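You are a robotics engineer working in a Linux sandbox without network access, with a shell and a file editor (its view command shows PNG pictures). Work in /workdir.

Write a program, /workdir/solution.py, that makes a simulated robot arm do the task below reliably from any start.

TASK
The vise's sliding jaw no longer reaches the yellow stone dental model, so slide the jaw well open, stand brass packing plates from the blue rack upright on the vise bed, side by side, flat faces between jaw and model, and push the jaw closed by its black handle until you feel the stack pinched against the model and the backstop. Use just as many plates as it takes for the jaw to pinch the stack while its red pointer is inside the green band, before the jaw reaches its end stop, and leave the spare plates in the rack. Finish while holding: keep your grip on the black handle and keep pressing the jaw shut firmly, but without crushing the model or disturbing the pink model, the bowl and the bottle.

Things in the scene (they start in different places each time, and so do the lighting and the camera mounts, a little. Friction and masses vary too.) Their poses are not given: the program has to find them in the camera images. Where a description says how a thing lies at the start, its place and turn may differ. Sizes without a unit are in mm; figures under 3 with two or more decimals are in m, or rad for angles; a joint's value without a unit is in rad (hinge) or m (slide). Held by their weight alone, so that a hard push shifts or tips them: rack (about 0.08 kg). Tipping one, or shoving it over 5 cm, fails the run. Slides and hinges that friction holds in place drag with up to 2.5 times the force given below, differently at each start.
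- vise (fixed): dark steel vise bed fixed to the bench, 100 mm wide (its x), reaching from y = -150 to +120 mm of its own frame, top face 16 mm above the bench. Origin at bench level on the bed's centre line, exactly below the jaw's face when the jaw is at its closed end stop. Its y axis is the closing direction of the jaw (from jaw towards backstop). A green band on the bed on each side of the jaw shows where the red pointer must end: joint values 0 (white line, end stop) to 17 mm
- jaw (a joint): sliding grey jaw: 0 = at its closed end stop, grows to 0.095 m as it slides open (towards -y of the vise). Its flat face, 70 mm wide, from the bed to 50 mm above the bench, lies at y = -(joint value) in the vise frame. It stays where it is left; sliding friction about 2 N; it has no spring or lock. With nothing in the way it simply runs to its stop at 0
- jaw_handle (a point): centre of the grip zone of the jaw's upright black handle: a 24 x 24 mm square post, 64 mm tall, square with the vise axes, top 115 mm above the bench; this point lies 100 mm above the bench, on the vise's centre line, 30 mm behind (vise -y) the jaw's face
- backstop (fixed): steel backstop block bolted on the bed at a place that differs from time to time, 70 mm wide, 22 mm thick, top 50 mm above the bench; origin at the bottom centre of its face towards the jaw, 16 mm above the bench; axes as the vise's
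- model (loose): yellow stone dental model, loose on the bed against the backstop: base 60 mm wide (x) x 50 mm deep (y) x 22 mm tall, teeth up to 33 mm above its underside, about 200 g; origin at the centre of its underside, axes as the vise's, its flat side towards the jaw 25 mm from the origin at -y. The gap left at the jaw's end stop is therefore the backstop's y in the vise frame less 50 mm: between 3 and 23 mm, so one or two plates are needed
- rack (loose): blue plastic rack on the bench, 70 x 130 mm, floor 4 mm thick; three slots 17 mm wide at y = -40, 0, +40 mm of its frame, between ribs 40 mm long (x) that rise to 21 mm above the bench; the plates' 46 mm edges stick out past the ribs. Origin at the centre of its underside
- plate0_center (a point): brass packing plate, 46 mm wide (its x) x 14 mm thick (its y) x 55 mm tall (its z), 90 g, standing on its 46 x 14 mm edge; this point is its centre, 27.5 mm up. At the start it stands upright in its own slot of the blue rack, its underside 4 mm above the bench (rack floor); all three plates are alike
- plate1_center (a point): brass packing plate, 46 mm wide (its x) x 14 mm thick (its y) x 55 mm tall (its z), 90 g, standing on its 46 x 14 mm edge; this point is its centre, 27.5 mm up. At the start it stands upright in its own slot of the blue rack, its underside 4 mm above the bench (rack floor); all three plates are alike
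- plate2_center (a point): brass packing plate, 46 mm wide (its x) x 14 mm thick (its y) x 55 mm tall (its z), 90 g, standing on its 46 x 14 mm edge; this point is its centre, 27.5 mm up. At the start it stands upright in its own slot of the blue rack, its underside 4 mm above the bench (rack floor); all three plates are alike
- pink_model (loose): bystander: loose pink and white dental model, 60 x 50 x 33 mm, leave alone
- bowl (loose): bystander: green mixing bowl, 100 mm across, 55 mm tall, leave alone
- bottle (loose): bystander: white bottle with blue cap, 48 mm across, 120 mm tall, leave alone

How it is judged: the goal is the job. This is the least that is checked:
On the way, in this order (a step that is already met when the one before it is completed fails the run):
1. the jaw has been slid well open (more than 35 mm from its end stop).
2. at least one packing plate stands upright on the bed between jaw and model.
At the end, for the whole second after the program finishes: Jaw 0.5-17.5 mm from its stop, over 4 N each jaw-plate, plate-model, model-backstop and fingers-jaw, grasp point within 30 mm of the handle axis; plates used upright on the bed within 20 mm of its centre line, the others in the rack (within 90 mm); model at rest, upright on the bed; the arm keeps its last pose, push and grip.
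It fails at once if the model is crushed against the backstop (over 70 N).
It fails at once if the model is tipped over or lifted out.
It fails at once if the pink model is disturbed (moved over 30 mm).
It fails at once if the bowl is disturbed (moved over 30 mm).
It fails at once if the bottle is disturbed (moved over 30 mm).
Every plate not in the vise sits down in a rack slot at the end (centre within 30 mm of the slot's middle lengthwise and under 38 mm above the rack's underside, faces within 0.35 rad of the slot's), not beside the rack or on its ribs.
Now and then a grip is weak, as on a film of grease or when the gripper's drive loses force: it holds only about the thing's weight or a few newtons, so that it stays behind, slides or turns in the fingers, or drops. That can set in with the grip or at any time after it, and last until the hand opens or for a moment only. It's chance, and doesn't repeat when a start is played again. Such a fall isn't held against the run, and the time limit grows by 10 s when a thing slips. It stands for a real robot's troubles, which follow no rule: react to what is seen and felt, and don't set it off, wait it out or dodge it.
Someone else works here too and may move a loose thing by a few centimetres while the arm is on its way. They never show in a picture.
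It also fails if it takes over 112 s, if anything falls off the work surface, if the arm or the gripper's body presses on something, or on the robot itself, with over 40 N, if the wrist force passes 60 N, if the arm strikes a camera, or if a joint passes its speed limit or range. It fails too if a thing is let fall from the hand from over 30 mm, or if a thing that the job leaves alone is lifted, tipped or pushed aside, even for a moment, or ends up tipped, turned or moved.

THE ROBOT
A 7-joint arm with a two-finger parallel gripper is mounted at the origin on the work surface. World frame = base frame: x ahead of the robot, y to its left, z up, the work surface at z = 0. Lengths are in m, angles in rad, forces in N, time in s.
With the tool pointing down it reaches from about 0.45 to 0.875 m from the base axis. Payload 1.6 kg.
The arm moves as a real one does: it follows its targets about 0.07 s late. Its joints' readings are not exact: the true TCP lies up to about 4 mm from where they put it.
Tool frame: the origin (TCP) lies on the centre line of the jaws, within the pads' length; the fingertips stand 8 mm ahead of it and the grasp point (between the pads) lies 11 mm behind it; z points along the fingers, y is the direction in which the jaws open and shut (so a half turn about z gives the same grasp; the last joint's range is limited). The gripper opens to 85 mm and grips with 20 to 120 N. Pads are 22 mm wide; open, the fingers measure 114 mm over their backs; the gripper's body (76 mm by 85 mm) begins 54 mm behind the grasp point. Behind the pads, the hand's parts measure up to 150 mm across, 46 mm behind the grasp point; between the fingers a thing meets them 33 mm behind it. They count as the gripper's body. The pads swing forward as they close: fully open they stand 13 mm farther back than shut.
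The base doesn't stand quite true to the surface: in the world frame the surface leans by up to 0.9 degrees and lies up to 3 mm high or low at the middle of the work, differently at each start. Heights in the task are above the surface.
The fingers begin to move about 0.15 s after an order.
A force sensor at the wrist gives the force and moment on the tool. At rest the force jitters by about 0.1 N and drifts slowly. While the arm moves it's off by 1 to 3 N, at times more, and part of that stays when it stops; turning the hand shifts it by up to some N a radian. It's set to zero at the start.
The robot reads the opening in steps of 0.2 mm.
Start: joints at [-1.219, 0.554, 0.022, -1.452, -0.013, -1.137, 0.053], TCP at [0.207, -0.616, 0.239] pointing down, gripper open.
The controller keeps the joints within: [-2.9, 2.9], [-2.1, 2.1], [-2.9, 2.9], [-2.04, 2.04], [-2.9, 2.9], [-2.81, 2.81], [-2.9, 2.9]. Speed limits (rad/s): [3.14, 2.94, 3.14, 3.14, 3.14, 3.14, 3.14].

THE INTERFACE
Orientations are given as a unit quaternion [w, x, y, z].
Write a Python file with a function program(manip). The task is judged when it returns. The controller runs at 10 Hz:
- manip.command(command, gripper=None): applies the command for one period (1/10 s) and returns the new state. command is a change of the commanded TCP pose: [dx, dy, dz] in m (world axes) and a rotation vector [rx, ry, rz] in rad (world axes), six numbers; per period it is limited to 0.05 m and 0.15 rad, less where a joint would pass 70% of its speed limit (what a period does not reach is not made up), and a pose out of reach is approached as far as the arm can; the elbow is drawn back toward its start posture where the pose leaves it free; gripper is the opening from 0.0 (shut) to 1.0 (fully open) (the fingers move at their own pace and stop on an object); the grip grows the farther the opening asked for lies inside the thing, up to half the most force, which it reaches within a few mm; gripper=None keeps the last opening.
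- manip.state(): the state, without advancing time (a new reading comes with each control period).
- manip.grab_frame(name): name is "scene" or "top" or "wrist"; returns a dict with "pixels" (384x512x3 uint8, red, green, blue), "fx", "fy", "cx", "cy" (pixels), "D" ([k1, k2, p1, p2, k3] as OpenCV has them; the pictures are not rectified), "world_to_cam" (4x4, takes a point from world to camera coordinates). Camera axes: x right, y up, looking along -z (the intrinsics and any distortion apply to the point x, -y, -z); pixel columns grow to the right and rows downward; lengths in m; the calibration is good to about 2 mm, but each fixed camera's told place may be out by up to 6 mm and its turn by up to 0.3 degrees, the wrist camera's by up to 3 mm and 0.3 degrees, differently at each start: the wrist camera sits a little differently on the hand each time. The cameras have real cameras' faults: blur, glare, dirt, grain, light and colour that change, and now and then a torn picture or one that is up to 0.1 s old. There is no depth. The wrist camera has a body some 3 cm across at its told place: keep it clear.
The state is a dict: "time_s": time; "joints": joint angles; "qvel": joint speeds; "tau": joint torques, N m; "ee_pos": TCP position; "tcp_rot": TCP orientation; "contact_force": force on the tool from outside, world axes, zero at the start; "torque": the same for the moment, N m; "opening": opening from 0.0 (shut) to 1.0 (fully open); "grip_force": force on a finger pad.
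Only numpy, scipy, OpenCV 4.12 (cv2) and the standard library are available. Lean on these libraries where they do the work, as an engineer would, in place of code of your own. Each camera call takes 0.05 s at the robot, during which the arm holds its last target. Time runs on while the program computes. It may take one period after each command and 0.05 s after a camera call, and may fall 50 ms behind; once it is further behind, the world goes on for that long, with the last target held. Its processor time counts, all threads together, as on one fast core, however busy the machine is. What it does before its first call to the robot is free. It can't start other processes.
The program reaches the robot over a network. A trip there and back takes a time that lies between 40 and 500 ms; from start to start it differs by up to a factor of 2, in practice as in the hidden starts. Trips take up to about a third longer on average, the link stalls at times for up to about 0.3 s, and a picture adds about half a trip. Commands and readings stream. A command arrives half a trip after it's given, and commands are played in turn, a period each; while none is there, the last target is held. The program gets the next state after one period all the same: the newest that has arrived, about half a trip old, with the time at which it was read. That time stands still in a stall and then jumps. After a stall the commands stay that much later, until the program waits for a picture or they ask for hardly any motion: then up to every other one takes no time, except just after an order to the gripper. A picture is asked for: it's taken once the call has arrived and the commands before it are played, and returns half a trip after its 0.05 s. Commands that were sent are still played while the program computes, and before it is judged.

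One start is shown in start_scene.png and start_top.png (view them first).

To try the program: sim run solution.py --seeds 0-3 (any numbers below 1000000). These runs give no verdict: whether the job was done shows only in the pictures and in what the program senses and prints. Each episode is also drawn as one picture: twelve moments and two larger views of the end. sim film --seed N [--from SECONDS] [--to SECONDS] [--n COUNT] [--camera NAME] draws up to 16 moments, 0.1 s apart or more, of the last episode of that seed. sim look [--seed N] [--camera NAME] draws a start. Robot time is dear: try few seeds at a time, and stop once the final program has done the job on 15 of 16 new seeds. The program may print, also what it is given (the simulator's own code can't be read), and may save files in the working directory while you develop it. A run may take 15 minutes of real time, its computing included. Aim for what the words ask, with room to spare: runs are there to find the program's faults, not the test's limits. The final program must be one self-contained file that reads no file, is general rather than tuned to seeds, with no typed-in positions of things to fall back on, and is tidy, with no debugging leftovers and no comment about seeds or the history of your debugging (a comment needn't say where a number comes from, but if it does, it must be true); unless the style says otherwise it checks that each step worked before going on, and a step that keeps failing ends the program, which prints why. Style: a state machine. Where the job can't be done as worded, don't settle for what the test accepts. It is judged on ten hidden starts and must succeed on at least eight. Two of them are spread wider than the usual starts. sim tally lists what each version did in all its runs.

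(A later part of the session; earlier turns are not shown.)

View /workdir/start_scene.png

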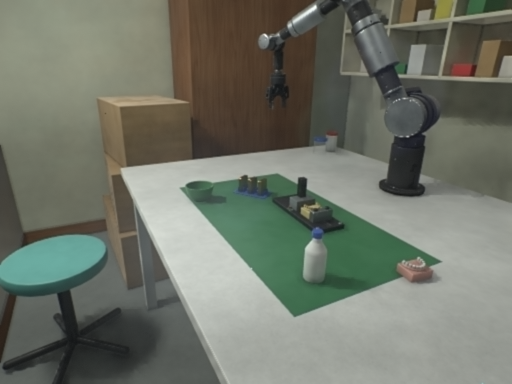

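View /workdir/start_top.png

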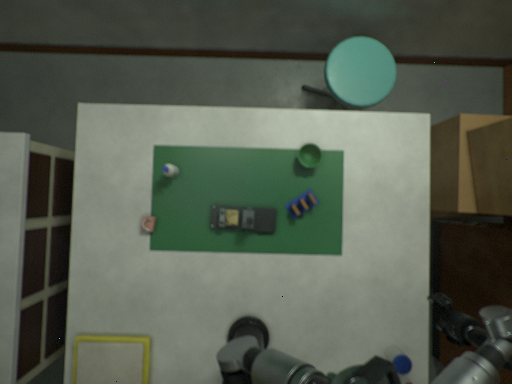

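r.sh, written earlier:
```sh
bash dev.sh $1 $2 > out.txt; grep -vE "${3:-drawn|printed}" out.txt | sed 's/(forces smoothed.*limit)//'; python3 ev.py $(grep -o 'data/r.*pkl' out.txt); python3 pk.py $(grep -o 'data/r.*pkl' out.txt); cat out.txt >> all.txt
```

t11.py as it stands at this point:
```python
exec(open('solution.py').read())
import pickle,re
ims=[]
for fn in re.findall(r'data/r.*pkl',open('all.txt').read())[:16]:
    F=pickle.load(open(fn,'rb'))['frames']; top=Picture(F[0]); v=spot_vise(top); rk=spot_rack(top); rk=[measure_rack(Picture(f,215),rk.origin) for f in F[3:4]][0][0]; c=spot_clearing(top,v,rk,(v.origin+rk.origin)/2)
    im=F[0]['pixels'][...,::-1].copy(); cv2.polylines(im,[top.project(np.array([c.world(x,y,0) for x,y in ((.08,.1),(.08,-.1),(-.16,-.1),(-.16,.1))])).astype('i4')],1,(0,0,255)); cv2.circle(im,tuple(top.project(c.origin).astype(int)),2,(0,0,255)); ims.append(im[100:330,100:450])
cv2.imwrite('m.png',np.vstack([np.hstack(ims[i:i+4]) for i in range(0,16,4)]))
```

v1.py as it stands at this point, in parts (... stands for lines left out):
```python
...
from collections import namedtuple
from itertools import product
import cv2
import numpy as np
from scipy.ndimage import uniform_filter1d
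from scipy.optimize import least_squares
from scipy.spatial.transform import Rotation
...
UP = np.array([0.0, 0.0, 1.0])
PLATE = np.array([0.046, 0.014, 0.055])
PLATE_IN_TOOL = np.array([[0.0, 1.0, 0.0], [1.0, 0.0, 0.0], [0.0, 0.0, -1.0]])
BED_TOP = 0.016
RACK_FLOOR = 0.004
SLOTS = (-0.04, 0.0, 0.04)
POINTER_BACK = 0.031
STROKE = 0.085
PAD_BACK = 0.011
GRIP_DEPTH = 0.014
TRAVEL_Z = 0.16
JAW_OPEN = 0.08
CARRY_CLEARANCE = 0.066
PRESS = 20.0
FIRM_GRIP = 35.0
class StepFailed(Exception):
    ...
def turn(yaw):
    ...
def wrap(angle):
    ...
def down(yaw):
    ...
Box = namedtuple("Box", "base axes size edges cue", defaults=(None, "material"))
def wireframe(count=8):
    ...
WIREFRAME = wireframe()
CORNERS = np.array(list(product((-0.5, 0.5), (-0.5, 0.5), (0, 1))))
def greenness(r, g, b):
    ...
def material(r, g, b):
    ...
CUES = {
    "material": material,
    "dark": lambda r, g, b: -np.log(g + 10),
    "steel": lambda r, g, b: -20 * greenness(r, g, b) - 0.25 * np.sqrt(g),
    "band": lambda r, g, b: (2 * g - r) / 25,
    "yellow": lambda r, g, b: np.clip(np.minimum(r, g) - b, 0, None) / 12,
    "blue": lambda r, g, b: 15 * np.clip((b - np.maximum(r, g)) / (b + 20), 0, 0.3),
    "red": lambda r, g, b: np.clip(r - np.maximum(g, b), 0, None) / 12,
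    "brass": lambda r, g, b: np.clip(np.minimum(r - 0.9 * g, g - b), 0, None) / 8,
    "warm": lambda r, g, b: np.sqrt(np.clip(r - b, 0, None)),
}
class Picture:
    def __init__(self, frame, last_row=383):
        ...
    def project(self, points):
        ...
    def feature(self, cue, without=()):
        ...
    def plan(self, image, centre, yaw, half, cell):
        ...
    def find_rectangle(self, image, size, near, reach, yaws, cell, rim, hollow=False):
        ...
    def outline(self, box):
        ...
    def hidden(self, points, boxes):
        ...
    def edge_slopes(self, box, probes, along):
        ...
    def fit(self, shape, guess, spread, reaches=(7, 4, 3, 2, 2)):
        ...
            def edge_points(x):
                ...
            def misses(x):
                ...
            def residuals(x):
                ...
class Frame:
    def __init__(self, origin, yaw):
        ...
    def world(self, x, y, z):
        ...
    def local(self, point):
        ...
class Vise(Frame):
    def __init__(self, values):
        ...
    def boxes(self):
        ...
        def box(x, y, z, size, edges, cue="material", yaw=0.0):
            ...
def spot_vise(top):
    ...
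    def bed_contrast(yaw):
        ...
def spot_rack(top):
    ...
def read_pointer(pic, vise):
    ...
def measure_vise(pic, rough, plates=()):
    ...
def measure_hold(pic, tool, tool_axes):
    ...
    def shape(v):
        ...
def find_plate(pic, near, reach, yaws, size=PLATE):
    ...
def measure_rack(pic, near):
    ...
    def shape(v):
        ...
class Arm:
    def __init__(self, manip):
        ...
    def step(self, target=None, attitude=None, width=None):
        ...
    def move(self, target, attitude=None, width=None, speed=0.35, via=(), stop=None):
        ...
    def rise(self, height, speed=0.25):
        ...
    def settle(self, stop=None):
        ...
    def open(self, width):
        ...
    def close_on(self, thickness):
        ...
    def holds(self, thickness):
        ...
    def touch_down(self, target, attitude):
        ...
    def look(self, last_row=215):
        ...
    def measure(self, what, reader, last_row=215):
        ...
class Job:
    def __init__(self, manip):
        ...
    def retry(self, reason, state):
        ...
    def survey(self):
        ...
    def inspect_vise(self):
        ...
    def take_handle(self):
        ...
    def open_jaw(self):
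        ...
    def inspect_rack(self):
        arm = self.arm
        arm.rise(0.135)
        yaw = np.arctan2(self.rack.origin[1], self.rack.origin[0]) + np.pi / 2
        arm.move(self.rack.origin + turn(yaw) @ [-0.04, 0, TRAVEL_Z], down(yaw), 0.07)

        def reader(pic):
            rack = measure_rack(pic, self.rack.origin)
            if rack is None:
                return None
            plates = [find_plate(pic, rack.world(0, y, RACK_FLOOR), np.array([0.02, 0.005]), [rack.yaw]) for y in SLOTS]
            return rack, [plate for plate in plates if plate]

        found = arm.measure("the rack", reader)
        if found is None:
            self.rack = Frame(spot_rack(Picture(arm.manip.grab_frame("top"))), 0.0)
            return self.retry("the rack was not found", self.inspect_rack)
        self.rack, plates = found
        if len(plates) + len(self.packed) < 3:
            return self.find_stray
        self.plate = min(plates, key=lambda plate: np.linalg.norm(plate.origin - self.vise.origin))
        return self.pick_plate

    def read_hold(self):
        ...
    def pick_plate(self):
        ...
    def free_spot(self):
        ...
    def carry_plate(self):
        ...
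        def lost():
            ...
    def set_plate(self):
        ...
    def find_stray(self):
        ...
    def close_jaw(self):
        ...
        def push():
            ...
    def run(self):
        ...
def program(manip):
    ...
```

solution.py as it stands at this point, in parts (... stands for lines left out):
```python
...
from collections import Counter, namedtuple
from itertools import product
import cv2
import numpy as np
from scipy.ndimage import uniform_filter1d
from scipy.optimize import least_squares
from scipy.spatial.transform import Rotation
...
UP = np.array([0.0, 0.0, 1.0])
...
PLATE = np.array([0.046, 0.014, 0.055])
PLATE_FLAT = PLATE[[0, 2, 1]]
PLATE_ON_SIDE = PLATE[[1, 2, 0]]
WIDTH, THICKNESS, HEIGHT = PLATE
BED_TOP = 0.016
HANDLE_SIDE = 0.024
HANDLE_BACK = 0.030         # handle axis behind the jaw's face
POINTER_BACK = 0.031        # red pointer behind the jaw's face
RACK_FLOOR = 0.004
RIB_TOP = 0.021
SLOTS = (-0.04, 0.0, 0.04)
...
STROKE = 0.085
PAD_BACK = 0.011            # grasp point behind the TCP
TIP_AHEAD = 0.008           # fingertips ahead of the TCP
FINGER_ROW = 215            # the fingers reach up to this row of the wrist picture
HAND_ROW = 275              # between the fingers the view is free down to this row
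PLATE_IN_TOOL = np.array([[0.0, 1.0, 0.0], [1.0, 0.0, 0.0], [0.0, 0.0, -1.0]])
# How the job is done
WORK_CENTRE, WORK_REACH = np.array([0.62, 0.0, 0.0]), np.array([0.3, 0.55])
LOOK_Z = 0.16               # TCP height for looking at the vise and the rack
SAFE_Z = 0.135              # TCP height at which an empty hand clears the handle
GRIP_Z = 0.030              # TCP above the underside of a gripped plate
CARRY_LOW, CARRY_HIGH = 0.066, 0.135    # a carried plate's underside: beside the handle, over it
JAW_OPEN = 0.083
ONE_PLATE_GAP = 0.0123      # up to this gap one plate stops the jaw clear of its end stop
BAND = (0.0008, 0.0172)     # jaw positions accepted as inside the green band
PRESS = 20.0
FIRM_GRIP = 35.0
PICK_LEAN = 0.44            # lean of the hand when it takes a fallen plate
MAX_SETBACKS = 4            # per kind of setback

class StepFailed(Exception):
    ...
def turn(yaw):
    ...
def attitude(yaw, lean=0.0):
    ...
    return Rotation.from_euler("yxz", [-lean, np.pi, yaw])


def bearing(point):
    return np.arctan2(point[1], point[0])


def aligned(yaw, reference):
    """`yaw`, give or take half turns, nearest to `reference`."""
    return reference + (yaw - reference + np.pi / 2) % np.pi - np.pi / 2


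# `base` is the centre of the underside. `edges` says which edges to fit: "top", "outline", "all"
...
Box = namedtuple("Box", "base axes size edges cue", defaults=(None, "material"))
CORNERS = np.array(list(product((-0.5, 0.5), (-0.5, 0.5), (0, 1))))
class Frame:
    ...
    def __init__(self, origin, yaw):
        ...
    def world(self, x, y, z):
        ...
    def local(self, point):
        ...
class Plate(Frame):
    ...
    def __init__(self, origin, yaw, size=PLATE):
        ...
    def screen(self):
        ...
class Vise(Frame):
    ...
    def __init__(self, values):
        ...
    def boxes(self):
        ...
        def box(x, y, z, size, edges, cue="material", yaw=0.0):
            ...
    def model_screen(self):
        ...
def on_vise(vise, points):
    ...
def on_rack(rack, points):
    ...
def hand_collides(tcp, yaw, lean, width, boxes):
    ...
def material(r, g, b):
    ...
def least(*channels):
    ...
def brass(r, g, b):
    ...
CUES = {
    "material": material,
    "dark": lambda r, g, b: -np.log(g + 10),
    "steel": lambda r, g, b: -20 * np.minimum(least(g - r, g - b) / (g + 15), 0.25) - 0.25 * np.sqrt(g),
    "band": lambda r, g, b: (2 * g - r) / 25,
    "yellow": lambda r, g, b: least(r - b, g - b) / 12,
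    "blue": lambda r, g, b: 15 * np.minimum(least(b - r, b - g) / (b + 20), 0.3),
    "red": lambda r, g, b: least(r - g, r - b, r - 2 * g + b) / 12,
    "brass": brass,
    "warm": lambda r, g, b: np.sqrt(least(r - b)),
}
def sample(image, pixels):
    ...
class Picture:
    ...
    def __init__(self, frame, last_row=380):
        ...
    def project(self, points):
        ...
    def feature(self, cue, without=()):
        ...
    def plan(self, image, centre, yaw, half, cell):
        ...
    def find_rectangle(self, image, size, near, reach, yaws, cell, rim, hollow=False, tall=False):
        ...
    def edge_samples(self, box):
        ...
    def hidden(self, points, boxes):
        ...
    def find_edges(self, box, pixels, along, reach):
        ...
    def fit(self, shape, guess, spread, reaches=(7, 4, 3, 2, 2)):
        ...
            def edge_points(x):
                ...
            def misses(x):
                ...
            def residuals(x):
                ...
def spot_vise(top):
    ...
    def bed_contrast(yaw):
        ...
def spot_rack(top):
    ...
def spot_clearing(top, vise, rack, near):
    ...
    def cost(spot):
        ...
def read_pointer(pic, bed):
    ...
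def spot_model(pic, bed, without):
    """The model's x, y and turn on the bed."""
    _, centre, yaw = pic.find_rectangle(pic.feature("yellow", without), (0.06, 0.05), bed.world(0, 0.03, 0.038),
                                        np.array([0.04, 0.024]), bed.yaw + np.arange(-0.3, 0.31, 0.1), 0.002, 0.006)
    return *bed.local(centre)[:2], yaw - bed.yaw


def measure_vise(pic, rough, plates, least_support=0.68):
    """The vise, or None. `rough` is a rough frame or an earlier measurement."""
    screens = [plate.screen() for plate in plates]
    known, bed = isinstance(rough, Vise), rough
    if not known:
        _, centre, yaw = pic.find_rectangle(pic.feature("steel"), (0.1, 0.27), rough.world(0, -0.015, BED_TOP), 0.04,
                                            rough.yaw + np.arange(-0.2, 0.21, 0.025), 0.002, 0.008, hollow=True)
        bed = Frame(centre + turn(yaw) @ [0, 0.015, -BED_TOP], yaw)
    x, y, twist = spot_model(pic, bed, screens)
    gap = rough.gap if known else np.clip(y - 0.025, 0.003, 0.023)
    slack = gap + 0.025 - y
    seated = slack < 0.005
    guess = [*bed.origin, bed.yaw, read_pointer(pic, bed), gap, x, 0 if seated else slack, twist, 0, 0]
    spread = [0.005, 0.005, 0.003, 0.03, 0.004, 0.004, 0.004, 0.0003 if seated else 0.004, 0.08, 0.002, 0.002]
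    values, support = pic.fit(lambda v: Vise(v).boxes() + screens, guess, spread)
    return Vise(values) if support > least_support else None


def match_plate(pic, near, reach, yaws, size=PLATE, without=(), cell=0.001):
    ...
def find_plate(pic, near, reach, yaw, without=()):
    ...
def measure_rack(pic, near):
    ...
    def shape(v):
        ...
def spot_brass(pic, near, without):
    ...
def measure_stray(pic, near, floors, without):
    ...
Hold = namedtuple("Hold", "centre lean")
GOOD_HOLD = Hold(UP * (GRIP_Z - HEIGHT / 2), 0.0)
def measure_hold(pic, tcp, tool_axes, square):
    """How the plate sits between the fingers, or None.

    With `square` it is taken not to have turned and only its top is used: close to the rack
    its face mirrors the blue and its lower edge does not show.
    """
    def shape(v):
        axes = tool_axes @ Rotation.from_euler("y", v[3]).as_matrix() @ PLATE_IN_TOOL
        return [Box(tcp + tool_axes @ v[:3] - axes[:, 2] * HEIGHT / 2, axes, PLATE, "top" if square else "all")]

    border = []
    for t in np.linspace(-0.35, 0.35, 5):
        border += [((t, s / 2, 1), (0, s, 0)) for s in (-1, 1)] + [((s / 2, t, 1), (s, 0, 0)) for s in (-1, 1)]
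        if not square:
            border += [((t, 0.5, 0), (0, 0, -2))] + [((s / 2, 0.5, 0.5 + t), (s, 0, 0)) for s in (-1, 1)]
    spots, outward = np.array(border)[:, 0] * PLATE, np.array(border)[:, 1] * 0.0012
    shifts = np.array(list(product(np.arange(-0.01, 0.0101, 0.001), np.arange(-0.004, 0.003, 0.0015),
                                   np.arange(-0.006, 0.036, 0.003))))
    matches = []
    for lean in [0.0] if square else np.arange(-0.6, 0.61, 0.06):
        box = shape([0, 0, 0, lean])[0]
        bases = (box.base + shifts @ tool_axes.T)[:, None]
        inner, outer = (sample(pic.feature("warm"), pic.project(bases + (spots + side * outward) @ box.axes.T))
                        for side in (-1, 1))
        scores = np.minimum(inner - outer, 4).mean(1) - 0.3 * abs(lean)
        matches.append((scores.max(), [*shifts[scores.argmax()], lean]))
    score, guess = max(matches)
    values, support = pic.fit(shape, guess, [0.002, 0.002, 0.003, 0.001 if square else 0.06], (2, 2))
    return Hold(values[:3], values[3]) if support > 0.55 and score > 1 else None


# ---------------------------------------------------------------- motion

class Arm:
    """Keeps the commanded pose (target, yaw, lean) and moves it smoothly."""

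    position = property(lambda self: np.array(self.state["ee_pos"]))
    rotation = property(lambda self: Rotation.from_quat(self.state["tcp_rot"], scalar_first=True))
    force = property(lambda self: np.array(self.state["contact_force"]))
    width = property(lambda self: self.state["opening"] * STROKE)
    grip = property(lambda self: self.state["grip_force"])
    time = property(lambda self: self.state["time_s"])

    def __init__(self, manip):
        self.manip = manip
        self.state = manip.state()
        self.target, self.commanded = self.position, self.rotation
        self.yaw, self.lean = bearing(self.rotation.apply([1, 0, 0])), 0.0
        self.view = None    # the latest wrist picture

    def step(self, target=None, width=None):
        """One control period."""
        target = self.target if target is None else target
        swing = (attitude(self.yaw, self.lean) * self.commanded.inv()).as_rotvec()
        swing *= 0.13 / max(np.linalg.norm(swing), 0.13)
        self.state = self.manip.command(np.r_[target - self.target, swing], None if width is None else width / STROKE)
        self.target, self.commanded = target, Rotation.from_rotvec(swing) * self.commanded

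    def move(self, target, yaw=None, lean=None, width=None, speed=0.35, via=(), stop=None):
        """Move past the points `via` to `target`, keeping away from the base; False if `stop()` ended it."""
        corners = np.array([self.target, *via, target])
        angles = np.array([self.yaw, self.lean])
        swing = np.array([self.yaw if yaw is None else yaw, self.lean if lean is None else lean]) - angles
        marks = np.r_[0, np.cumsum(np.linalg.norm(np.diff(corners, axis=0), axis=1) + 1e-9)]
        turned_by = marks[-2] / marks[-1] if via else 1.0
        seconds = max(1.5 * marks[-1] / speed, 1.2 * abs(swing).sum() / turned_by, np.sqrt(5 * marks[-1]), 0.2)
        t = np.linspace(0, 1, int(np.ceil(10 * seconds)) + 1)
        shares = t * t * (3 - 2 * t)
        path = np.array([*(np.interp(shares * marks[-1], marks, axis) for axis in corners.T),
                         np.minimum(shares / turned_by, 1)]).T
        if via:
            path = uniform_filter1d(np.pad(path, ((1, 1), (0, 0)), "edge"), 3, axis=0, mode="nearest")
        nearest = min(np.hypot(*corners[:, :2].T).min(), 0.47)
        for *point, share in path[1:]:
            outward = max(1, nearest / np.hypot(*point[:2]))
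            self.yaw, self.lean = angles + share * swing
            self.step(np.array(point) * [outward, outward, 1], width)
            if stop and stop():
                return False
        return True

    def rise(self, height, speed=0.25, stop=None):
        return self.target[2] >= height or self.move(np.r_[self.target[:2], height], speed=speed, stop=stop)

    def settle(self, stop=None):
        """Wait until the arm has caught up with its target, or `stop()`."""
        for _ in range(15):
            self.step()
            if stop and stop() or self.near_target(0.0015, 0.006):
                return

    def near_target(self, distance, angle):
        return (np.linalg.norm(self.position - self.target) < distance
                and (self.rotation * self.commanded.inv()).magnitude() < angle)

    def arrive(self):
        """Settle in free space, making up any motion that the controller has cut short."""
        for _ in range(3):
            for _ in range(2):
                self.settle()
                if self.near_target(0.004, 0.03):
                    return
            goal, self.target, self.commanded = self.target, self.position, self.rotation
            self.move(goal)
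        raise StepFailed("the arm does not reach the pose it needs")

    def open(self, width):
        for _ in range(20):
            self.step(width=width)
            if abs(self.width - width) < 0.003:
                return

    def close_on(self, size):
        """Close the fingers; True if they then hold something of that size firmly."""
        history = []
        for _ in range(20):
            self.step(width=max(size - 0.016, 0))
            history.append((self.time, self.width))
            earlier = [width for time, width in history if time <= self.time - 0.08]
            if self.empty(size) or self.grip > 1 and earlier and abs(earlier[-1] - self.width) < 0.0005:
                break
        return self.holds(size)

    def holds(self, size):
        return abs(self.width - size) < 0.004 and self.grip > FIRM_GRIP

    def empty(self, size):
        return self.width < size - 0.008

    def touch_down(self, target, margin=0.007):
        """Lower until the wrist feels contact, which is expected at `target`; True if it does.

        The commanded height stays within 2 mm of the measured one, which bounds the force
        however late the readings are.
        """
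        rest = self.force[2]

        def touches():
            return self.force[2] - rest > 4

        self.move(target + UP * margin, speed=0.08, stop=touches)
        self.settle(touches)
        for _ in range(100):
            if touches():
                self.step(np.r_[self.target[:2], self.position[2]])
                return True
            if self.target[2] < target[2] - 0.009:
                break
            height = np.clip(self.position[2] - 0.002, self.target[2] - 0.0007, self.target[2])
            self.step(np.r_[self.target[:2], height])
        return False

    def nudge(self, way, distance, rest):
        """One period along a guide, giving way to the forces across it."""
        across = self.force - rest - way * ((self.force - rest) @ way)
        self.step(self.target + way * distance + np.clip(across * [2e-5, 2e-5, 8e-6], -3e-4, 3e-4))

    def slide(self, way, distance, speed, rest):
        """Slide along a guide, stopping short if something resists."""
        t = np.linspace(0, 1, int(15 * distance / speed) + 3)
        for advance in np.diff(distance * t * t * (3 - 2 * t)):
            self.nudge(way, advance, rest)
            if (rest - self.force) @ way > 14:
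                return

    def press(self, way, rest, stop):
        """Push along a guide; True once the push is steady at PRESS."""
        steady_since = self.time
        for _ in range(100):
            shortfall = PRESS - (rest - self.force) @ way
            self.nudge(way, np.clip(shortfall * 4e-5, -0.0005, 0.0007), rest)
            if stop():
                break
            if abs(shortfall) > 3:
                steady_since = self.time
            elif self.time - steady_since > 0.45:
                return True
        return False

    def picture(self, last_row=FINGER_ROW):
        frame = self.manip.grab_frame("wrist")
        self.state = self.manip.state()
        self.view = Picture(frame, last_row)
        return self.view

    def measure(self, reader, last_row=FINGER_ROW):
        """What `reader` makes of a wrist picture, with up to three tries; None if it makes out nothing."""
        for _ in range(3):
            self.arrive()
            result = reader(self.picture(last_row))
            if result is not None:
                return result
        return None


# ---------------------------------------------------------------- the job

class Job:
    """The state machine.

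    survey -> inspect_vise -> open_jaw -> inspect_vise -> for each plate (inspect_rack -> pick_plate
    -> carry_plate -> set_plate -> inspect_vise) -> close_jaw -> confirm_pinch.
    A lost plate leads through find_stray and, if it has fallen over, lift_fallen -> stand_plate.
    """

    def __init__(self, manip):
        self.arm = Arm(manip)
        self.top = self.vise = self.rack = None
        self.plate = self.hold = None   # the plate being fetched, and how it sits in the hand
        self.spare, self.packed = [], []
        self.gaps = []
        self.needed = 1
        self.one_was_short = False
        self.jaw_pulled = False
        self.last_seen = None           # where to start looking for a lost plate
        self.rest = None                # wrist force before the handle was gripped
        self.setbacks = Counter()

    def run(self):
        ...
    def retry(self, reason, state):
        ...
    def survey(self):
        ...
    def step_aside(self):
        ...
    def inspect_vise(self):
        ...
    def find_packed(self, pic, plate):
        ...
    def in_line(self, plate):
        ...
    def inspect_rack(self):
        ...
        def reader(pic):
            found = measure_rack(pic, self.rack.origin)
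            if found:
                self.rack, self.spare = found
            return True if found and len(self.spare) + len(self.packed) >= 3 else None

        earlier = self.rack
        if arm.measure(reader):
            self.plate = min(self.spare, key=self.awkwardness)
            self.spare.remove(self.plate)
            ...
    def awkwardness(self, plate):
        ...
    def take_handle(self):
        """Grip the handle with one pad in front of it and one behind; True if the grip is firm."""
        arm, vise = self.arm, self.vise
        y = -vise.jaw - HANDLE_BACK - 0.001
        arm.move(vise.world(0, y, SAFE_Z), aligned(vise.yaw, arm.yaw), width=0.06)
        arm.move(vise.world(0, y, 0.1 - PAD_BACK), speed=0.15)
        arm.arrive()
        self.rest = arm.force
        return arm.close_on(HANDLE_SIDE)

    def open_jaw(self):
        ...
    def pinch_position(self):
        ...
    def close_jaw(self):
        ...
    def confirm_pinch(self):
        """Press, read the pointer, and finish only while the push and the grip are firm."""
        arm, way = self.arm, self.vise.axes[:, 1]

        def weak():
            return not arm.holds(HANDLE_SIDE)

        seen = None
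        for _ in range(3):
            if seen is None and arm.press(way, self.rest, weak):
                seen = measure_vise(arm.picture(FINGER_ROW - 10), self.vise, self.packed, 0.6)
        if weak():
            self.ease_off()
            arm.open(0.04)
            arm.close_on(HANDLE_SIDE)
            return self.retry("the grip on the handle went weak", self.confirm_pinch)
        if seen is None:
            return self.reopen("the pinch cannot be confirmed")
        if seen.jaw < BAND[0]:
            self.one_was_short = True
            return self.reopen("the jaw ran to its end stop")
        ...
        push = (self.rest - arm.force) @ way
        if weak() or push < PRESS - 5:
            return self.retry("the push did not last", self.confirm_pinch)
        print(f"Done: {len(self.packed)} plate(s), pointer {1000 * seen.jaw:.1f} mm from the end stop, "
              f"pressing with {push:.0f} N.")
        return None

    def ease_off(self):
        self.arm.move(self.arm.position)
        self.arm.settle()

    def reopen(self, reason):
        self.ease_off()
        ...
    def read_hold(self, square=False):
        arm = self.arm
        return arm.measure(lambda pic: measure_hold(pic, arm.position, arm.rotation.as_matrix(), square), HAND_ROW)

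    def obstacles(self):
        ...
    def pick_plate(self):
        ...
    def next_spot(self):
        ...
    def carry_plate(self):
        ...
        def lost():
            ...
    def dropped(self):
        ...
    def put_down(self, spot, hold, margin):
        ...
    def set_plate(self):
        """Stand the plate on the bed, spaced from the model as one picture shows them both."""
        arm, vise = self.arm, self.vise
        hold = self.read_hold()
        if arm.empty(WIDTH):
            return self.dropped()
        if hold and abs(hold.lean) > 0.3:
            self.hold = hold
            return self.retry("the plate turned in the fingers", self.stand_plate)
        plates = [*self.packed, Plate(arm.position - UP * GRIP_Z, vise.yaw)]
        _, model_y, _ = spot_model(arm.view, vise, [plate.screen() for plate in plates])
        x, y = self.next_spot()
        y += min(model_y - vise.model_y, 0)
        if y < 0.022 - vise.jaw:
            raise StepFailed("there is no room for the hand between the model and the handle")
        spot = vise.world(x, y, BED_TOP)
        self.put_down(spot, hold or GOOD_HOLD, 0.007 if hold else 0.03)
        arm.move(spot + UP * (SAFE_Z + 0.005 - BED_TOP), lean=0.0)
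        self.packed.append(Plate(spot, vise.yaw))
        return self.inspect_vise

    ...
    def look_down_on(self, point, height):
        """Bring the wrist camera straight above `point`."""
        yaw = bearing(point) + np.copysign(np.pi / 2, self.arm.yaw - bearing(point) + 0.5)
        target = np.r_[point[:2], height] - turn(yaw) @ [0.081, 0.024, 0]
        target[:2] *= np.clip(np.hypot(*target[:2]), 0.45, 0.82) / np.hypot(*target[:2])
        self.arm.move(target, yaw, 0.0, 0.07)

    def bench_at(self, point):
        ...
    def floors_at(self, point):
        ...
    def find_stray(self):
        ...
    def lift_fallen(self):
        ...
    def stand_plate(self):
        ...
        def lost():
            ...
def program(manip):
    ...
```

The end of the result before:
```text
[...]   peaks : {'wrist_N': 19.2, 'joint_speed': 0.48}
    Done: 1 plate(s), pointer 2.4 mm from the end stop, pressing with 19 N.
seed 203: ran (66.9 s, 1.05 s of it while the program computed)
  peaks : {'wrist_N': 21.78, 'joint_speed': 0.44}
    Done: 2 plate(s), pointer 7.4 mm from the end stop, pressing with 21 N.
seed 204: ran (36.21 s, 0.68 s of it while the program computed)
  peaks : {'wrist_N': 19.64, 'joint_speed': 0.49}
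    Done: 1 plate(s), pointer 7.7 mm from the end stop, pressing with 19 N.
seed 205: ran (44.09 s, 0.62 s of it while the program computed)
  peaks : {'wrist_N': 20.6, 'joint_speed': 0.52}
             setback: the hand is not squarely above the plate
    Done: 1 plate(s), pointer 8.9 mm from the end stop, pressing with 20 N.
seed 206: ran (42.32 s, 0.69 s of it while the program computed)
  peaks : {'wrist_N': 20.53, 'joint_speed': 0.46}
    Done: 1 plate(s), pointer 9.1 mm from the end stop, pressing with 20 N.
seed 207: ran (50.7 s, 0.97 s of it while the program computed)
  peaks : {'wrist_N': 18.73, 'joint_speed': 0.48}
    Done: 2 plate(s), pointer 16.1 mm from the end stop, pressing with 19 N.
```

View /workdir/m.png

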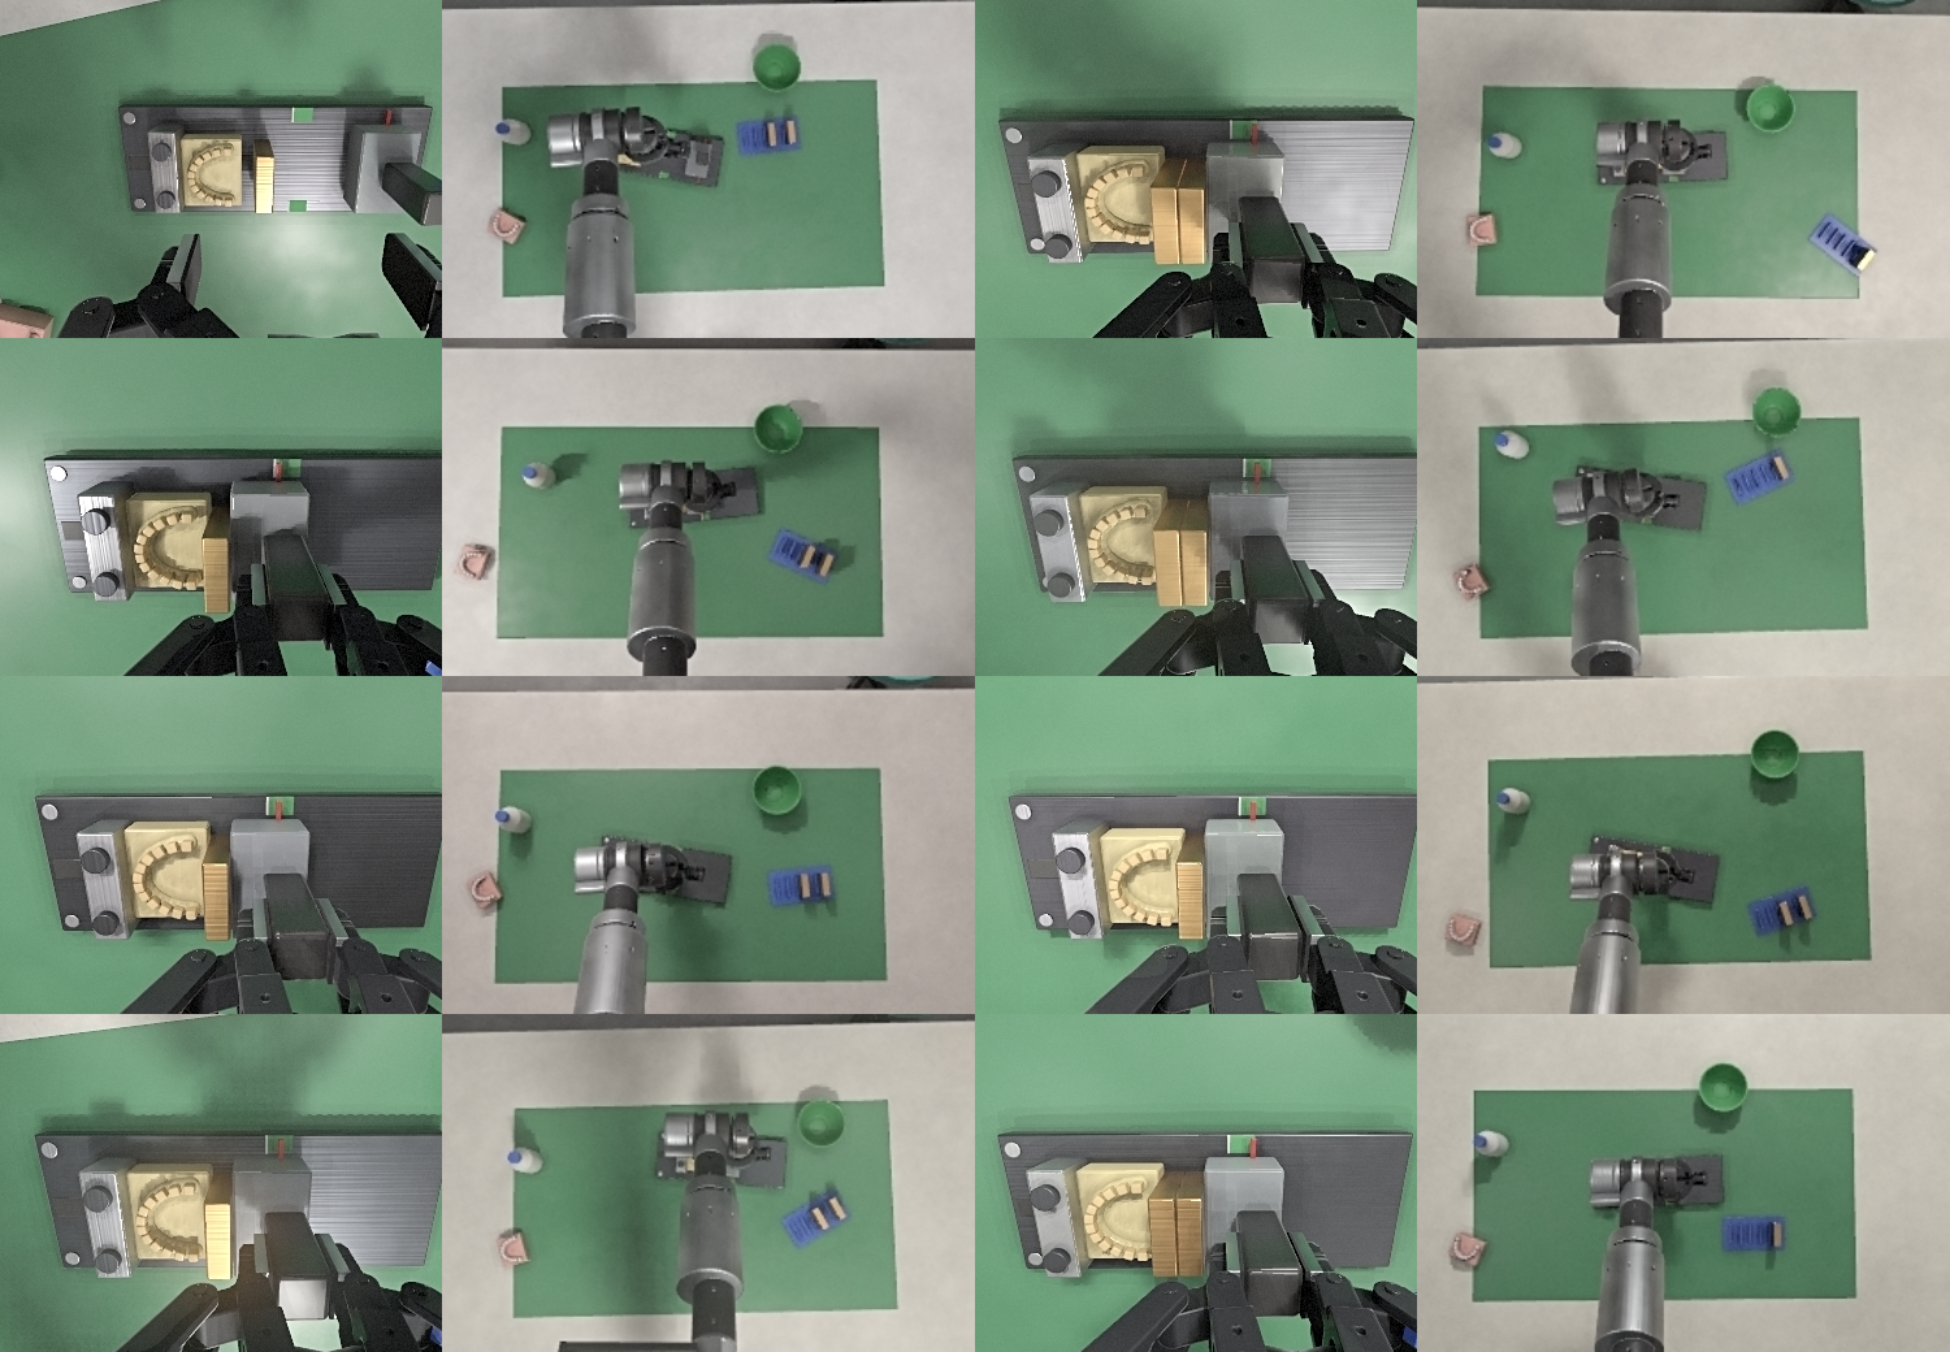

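```bash
cd /workdir; grep -B3 "ran to its end stop" all.txt; bash r.sh 200 "" 'drawn|printed' | sed -n 14,34p; L=$(grep -o 'data/r.*pkl' out.txt); python3 - $L <<'E'
import sys,pickle
exec(open('solution.py').read())
F=pickle.load(open(sys.argv[1],'rb'))['frames']; f=F[7]; pic=Picture(f,215)
a=f['pixels'][110:220,200:320,::-1]; b=cv2.cvtColor(np.clip(pic.feature('brass')*25,0,255).astype('u1')[110:220,200:320],cv2.COLOR_GRAY2BGR)
cv2.imwrite('m.png',cv2.resize(np.hstack([a,b]),None,fx=6,fy=6,interpolation=0)); print(f['pixels'][140:205:4,262])
E
```

View /workdir/m.png

```text
     28.4 s  close_jaw
     34.3 s  confirm_pinch
          # measure_vise 0.76 [0.598 0.17  0.004] yaw -0.079 q -0.2 gap 15.9 mx 0.1
             setback: the jaw ran to its end stop
     19.2 s  set_plate
          # measure_hold 1.0 [-1.891 -2.315  5.723] -0.01
     23.9 s  inspect_vise
          # measure_vise 0.79 [ 0.638  0.11  -0.001] yaw -0.191 q 81.9 gap 13.9 mx -2.8
          # find_plate None 0.46
          # find_plate None 0.07
          # find_plate None 0.13
          # find_plate None 0.13
             setback: a plate does not stand in the vise
     27.8 s  find_stray
          # spot_brass [0.627 0.107 0.   ]
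          # measure_stray [0.632 0.104 0.015] 2.95 [0.046 0.014 0.055]
     32.2 s  inspect_vise
          # measure_vise 0.81 [ 0.638  0.11  -0.001] yaw -0.192 q 81.9 gap 13.7 mx -6.9
          # find_plate None 0.07
          # find_plate None 0.07
          # find_plate None 0.52
          # find_plate None 0.07
             setback: a plate does not stand in the vise
     36.4 s  find_stray
          # spot_brass [0.628 0.104 0.   ]
[[145 155 158]
 [150 157 163]
 [155 164 172]
 [157 170 168]
 [167 168 178]
 [165 172 181]
 [172 174 181]
 [185 190 198]
 [197 201 212]
 [207 216 219]
 [222 230 235]
 [236 244 247]
 [246 248 250]
 [241 248 249]
 [246 249 252]
 [236 247 243]
 [237 251 245]]
```

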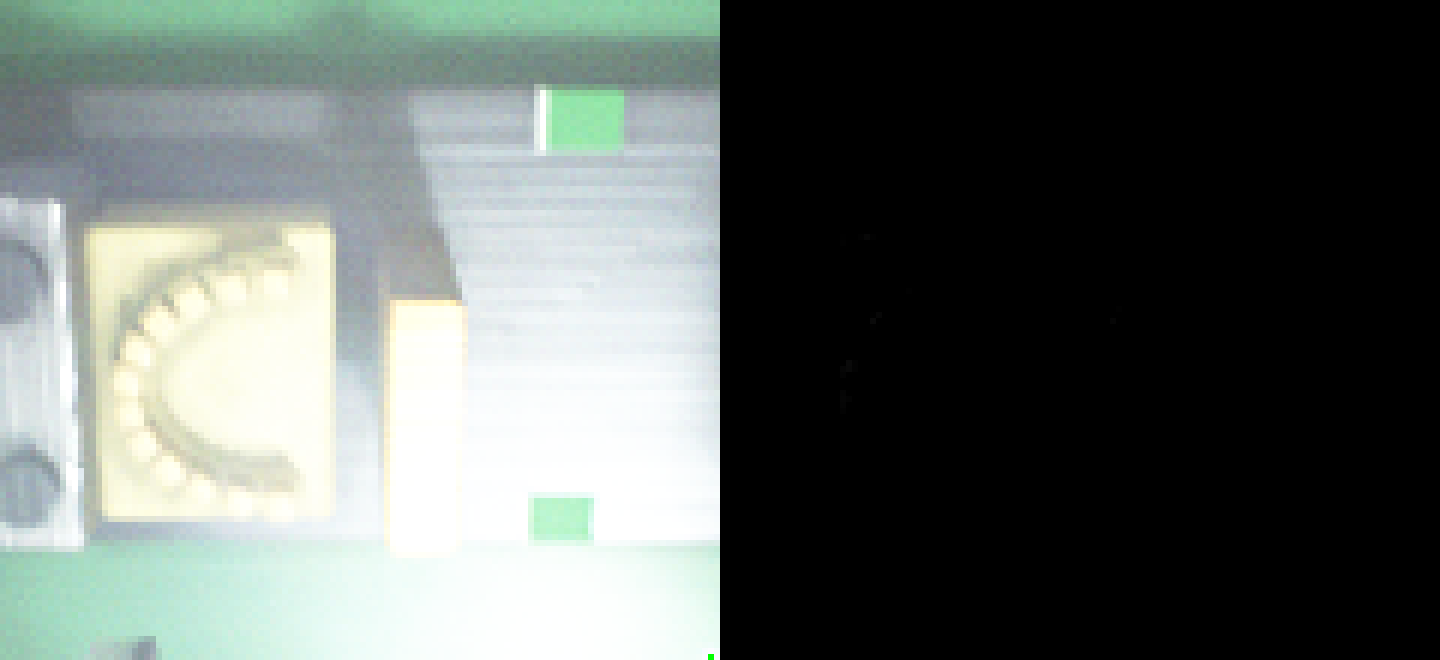

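```bash
cd /workdir; python3 - <<'E'
s=open('solution.py').read()
def rep(a,b):
    global s
    assert s.count(a)==1,(a,s.count(a)); s=s.replace(a,b)
a=s.index("    def measure(self"); b=s.index("# ---------------------------------------------------------------- the job")
s=s[:a]+'''    def measure_here(self, reader, last_row=FINGER_ROW, tries=2):
        """What `reader` makes of a wrist picture; None if it makes out nothing in any try."""
        for _ in range(tries):
            self.arrive()
            result = reader(self.picture(last_row))
            if result is not None:
                return result
        return None

    def measure(self, reader):
        """Like `measure_here`, but also tries from either side, since glare depends on the viewpoint."""
        result, home = self.measure_here(reader), self.target
        if result is not None:
            return result
        self.rise(SAFE_Z)
        above = self.target
        for side in (0.08, -0.08):
            self.move(within_reach(above + turn(self.yaw) @ [-0.05, side, 0]))
            result = self.measure_here(reader, tries=1)
            if result is not None:
                break
        self.move(above)
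        self.move(home)
        self.arrive()
        return result


'''+s[b:]
rep('''def aligned(''','''def within_reach(point):
    radius = np.hypot(*point[:2])
    return np.r_[point[:2] * np.clip(radius, 0.45, 0.82) / radius, point[2]]


def aligned(''')
rep('''        target = np.r_[point[:2], height] - turn(yaw) @ [0.081, 0.024, 0]
        target[:2] *= np.clip(np.hypot(*target[:2]), 0.45, 0.82) / np.hypot(*target[:2])
        self.arm.move(target, yaw, 0.0, 0.07)
''','''        self.arm.move(within_reach(np.r_[point[:2], height] - turn(yaw) @ [0.081, 0.024, 0]), yaw, 0.0, 0.07)
''')
rep("return arm.measure(lambda pic: measure_hold(pic, arm.position, arm.rotation.as_matrix(), square), HAND_ROW)","return arm.measure_here(lambda pic: measure_hold(pic, arm.position, arm.rotation.as_matrix(), square), HAND_ROW)")
rep('''            if found:
                self.rack, self.spare = found
            return True if found and len(self.spare) + len(self.packed) >= 3 else None

        earlier = self.rack
''','''            if found is None:
                return None
            self.rack, plates = found
            self.spare = plates + [old for old in self.spare
                                   if all(np.linalg.norm(old.origin - new.origin) > 0.03 for new in plates)]
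            return True if len(self.spare) + len(self.packed) >= 3 else None

        earlier, self.spare = self.rack, []
''')
rep('''    """The model's x, y and turn on the bed."""
    _, centre, yaw = pic.find_rectangle(pic.feature("yellow", without), (0.06, 0.05), bed.world(0, 0.03, 0.038),
                                        np.array([0.04, 0.024]), bed.yaw + np.arange(-0.3, 0.31, 0.1), 0.002, 0.006)
    return *bed.local(centre)[:2], yaw - bed.yaw
''','''    """The model's x, y and turn on the bed, or None."""
    contrast, centre, yaw = pic.find_rectangle(pic.feature("yellow", without), (0.06, 0.05),
                                               bed.world(0, 0.03, 0.038), np.array([0.04, 0.024]),
                                               bed.yaw + np.arange(-0.3, 0.31, 0.1), 0.002, 0.006)
    return (*bed.local(centre)[:2], yaw - bed.yaw) if contrast > 1 else None
''')
rep('''    x, y, twist = spot_model(pic, bed, screens)
''','''    model = spot_model(pic, bed, screens)
    if model is None:
        return None
    x, y, twist = model
''')
rep('''        _, model_y, _ = spot_model(arm.view, vise, [plate.screen() for plate in plates])
        x, y = self.next_spot()
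        y += min(model_y - vise.model_y, 0)
''','''        model = spot_model(arm.view, vise, [plate.screen() for plate in plates])
        x, y = self.next_spot()
        y += min(model[1] - vise.model_y, 0) if model else -0.004
''')
rep("ONE_PLATE_GAP = 0.0123","ONE_PLATE_GAP = 0.0125")
rep('''        self.rest = None                # wrist force before the handle was gripped
''','''        self.rest = self.start = None   # wrist force and TCP position before the handle was gripped
''')
rep("        self.rest = arm.force\n","        self.rest, self.start = arm.force, arm.position\n")
a=s.index("        seen = None\n        for _ in range(3):"); b=s.index("    def ease_off")
s=s[:a]+'''        jaw = self.read_jaw() if arm.press(way, self.rest, weak) else None
        arm.step()
        push = (self.rest - arm.force) @ way
        if weak():
            self.ease_off()
            arm.open(0.04)
            arm.close_on(HANDLE_SIDE)
            return self.retry("the grip on the handle went weak", self.confirm_pinch)
        if jaw is None:
            return self.reopen("the pinch cannot be confirmed")
        if jaw < BAND[0]:
            self.one_was_short = True
            return self.reopen("the jaw ran to its end stop")
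        if jaw > min(BAND[1], self.pinch_position() + 0.003):
            return self.reopen("the jaw stopped too early")
        if push < PRESS - 5:
            return self.retry("the push did not last", self.confirm_pinch)
        print(f"Done: {len(self.packed)} plate(s), pointer {1000 * jaw:.1f} mm from the end stop, "
              f"pressing with {push:.0f} N.")
        return None

    def read_jaw(self):
        """The pressed jaw's position as seen or, in glare, as predicted if the hand's travel bears that out."""
        arm, vise = self.arm, self.vise
        for _ in range(2):
            seen = measure_vise(arm.picture(FINGER_ROW - 10), vise, self.packed, 0.6)
            if seen:
                return seen.jaw
        print("         the pointer cannot be made out; going by the hand's travel")
        felt = vise.jaw - (arm.position - self.start) @ vise.axes[:, 1]
        return self.pinch_position() if abs(felt - self.pinch_position()) < 0.0035 else None

'''+s[b:]
open('solution.py','w').write(s)
E
awk 'length>120' solution.py
cat > hk.py <<'E'
_mv = measure_vise
def measure_vise(pic, rough, plates, least=0.68):
    r = _mv(pic, rough, plates, least)
    return None if least < .65 else r
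_fp = Job.pick_plate; _n = [0]
def _p(self):
    global find_plate
    f = find_plate
    def g(*a):
        _n[0] += 1
        return None if _n[0] <= 3 else f(*a)
    find_plate = g
    try: return _fp(self)
    finally: find_plate = f
_p.__name__ = 'pick_plate'; Job.pick_plate = _p
E
bash r.sh 200 hk.py 'drawn|printed'
```

```text
seed 200: ran (66.37 s, 1.2 s of it while the program computed)
  peaks : {'wrist_N': 24.15, 'joint_speed': 0.44}
      0.0 s  survey
      0.0 s  inspect_vise
          # measure_vise 0.86 [ 0.638  0.111 -0.001] yaw -0.188 q 3.4 gap 14.2 mx -3.3
      4.4 s  open_jaw
      8.4 s  inspect_vise
          # measure_vise 0.89 [ 0.638  0.11  -0.002] yaw -0.190 q 82.1 gap 14.0 mx -3.3
     10.2 s  inspect_rack
          # measure_rack [ 0.662 -0.145  0.002] 0.09 n3
     12.7 s  pick_plate
          # measure_hold 1.0 [-1.304 -2.087  5.435] -0.00
     22.7 s  carry_plate
     25.4 s  set_plate
          # measure_hold 0.98 [-1.471 -2.403  5.357] -0.01
     30.1 s  inspect_vise
          # measure_vise 0.79 [ 0.638  0.11  -0.001] yaw -0.190 q 82.0 gap 13.9 mx -7.3
          # find_plate None 0.41
          # find_plate None 0.13
          # find_plate None 0.52
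     35.8 s  inspect_rack
          # find_plate None 0.33
          # measure_rack [ 0.662 -0.145  0.002] 0.09 n2
     38.2 s  pick_plate
          # measure_hold 0.98 [-1.995 -2.135  6.177] 0.00
     41.9 s  carry_plate
     44.6 s  set_plate
          # measure_hold 0.95 [-2.224 -2.45   6.196] -0.02
     49.5 s  inspect_vise
          # measure_vise 0.85 [ 0.638  0.11  -0.001] yaw -0.191 q 82.2 gap 13.8 mx -3.5
          # find_plate None 0.44
          # find_plate None 0.59
          # find_plate None 0.8
     55.1 s  close_jaw
     60.2 s  confirm_pinch
          # measure_vise 0.79 [ 0.637  0.11  -0.   ] yaw -0.187 q 14.5 gap 14.1 mx -8.5
          # measure_vise 0.81 [ 0.637  0.11  -0.   ] yaw -0.187 q 14.5 gap 14.1 mx -8.6
             the pointer cannot be made out; going by the hand's travel
    Done: 2 plate(s), pointer 14.0 mm from the end stop, pressing with 22 N.
    AFTER [[-4.0, -21.0, 3.0], [-6.0, -21.0, 9.0], [-7.0, -21.0, 9.0]] 61
    LOG data/r226240033.pkl
1 run
data/r226240033.pkl []
data/r226240033.pkl ['6.8 [-4.  3. 12.]', '48.4 [-3.  1. 12.]', '62.2 [ -4. -20.   3.]', '64.7 [ -7. -21.  10.]', '64.9 [ -7. -21.   9.]']
```

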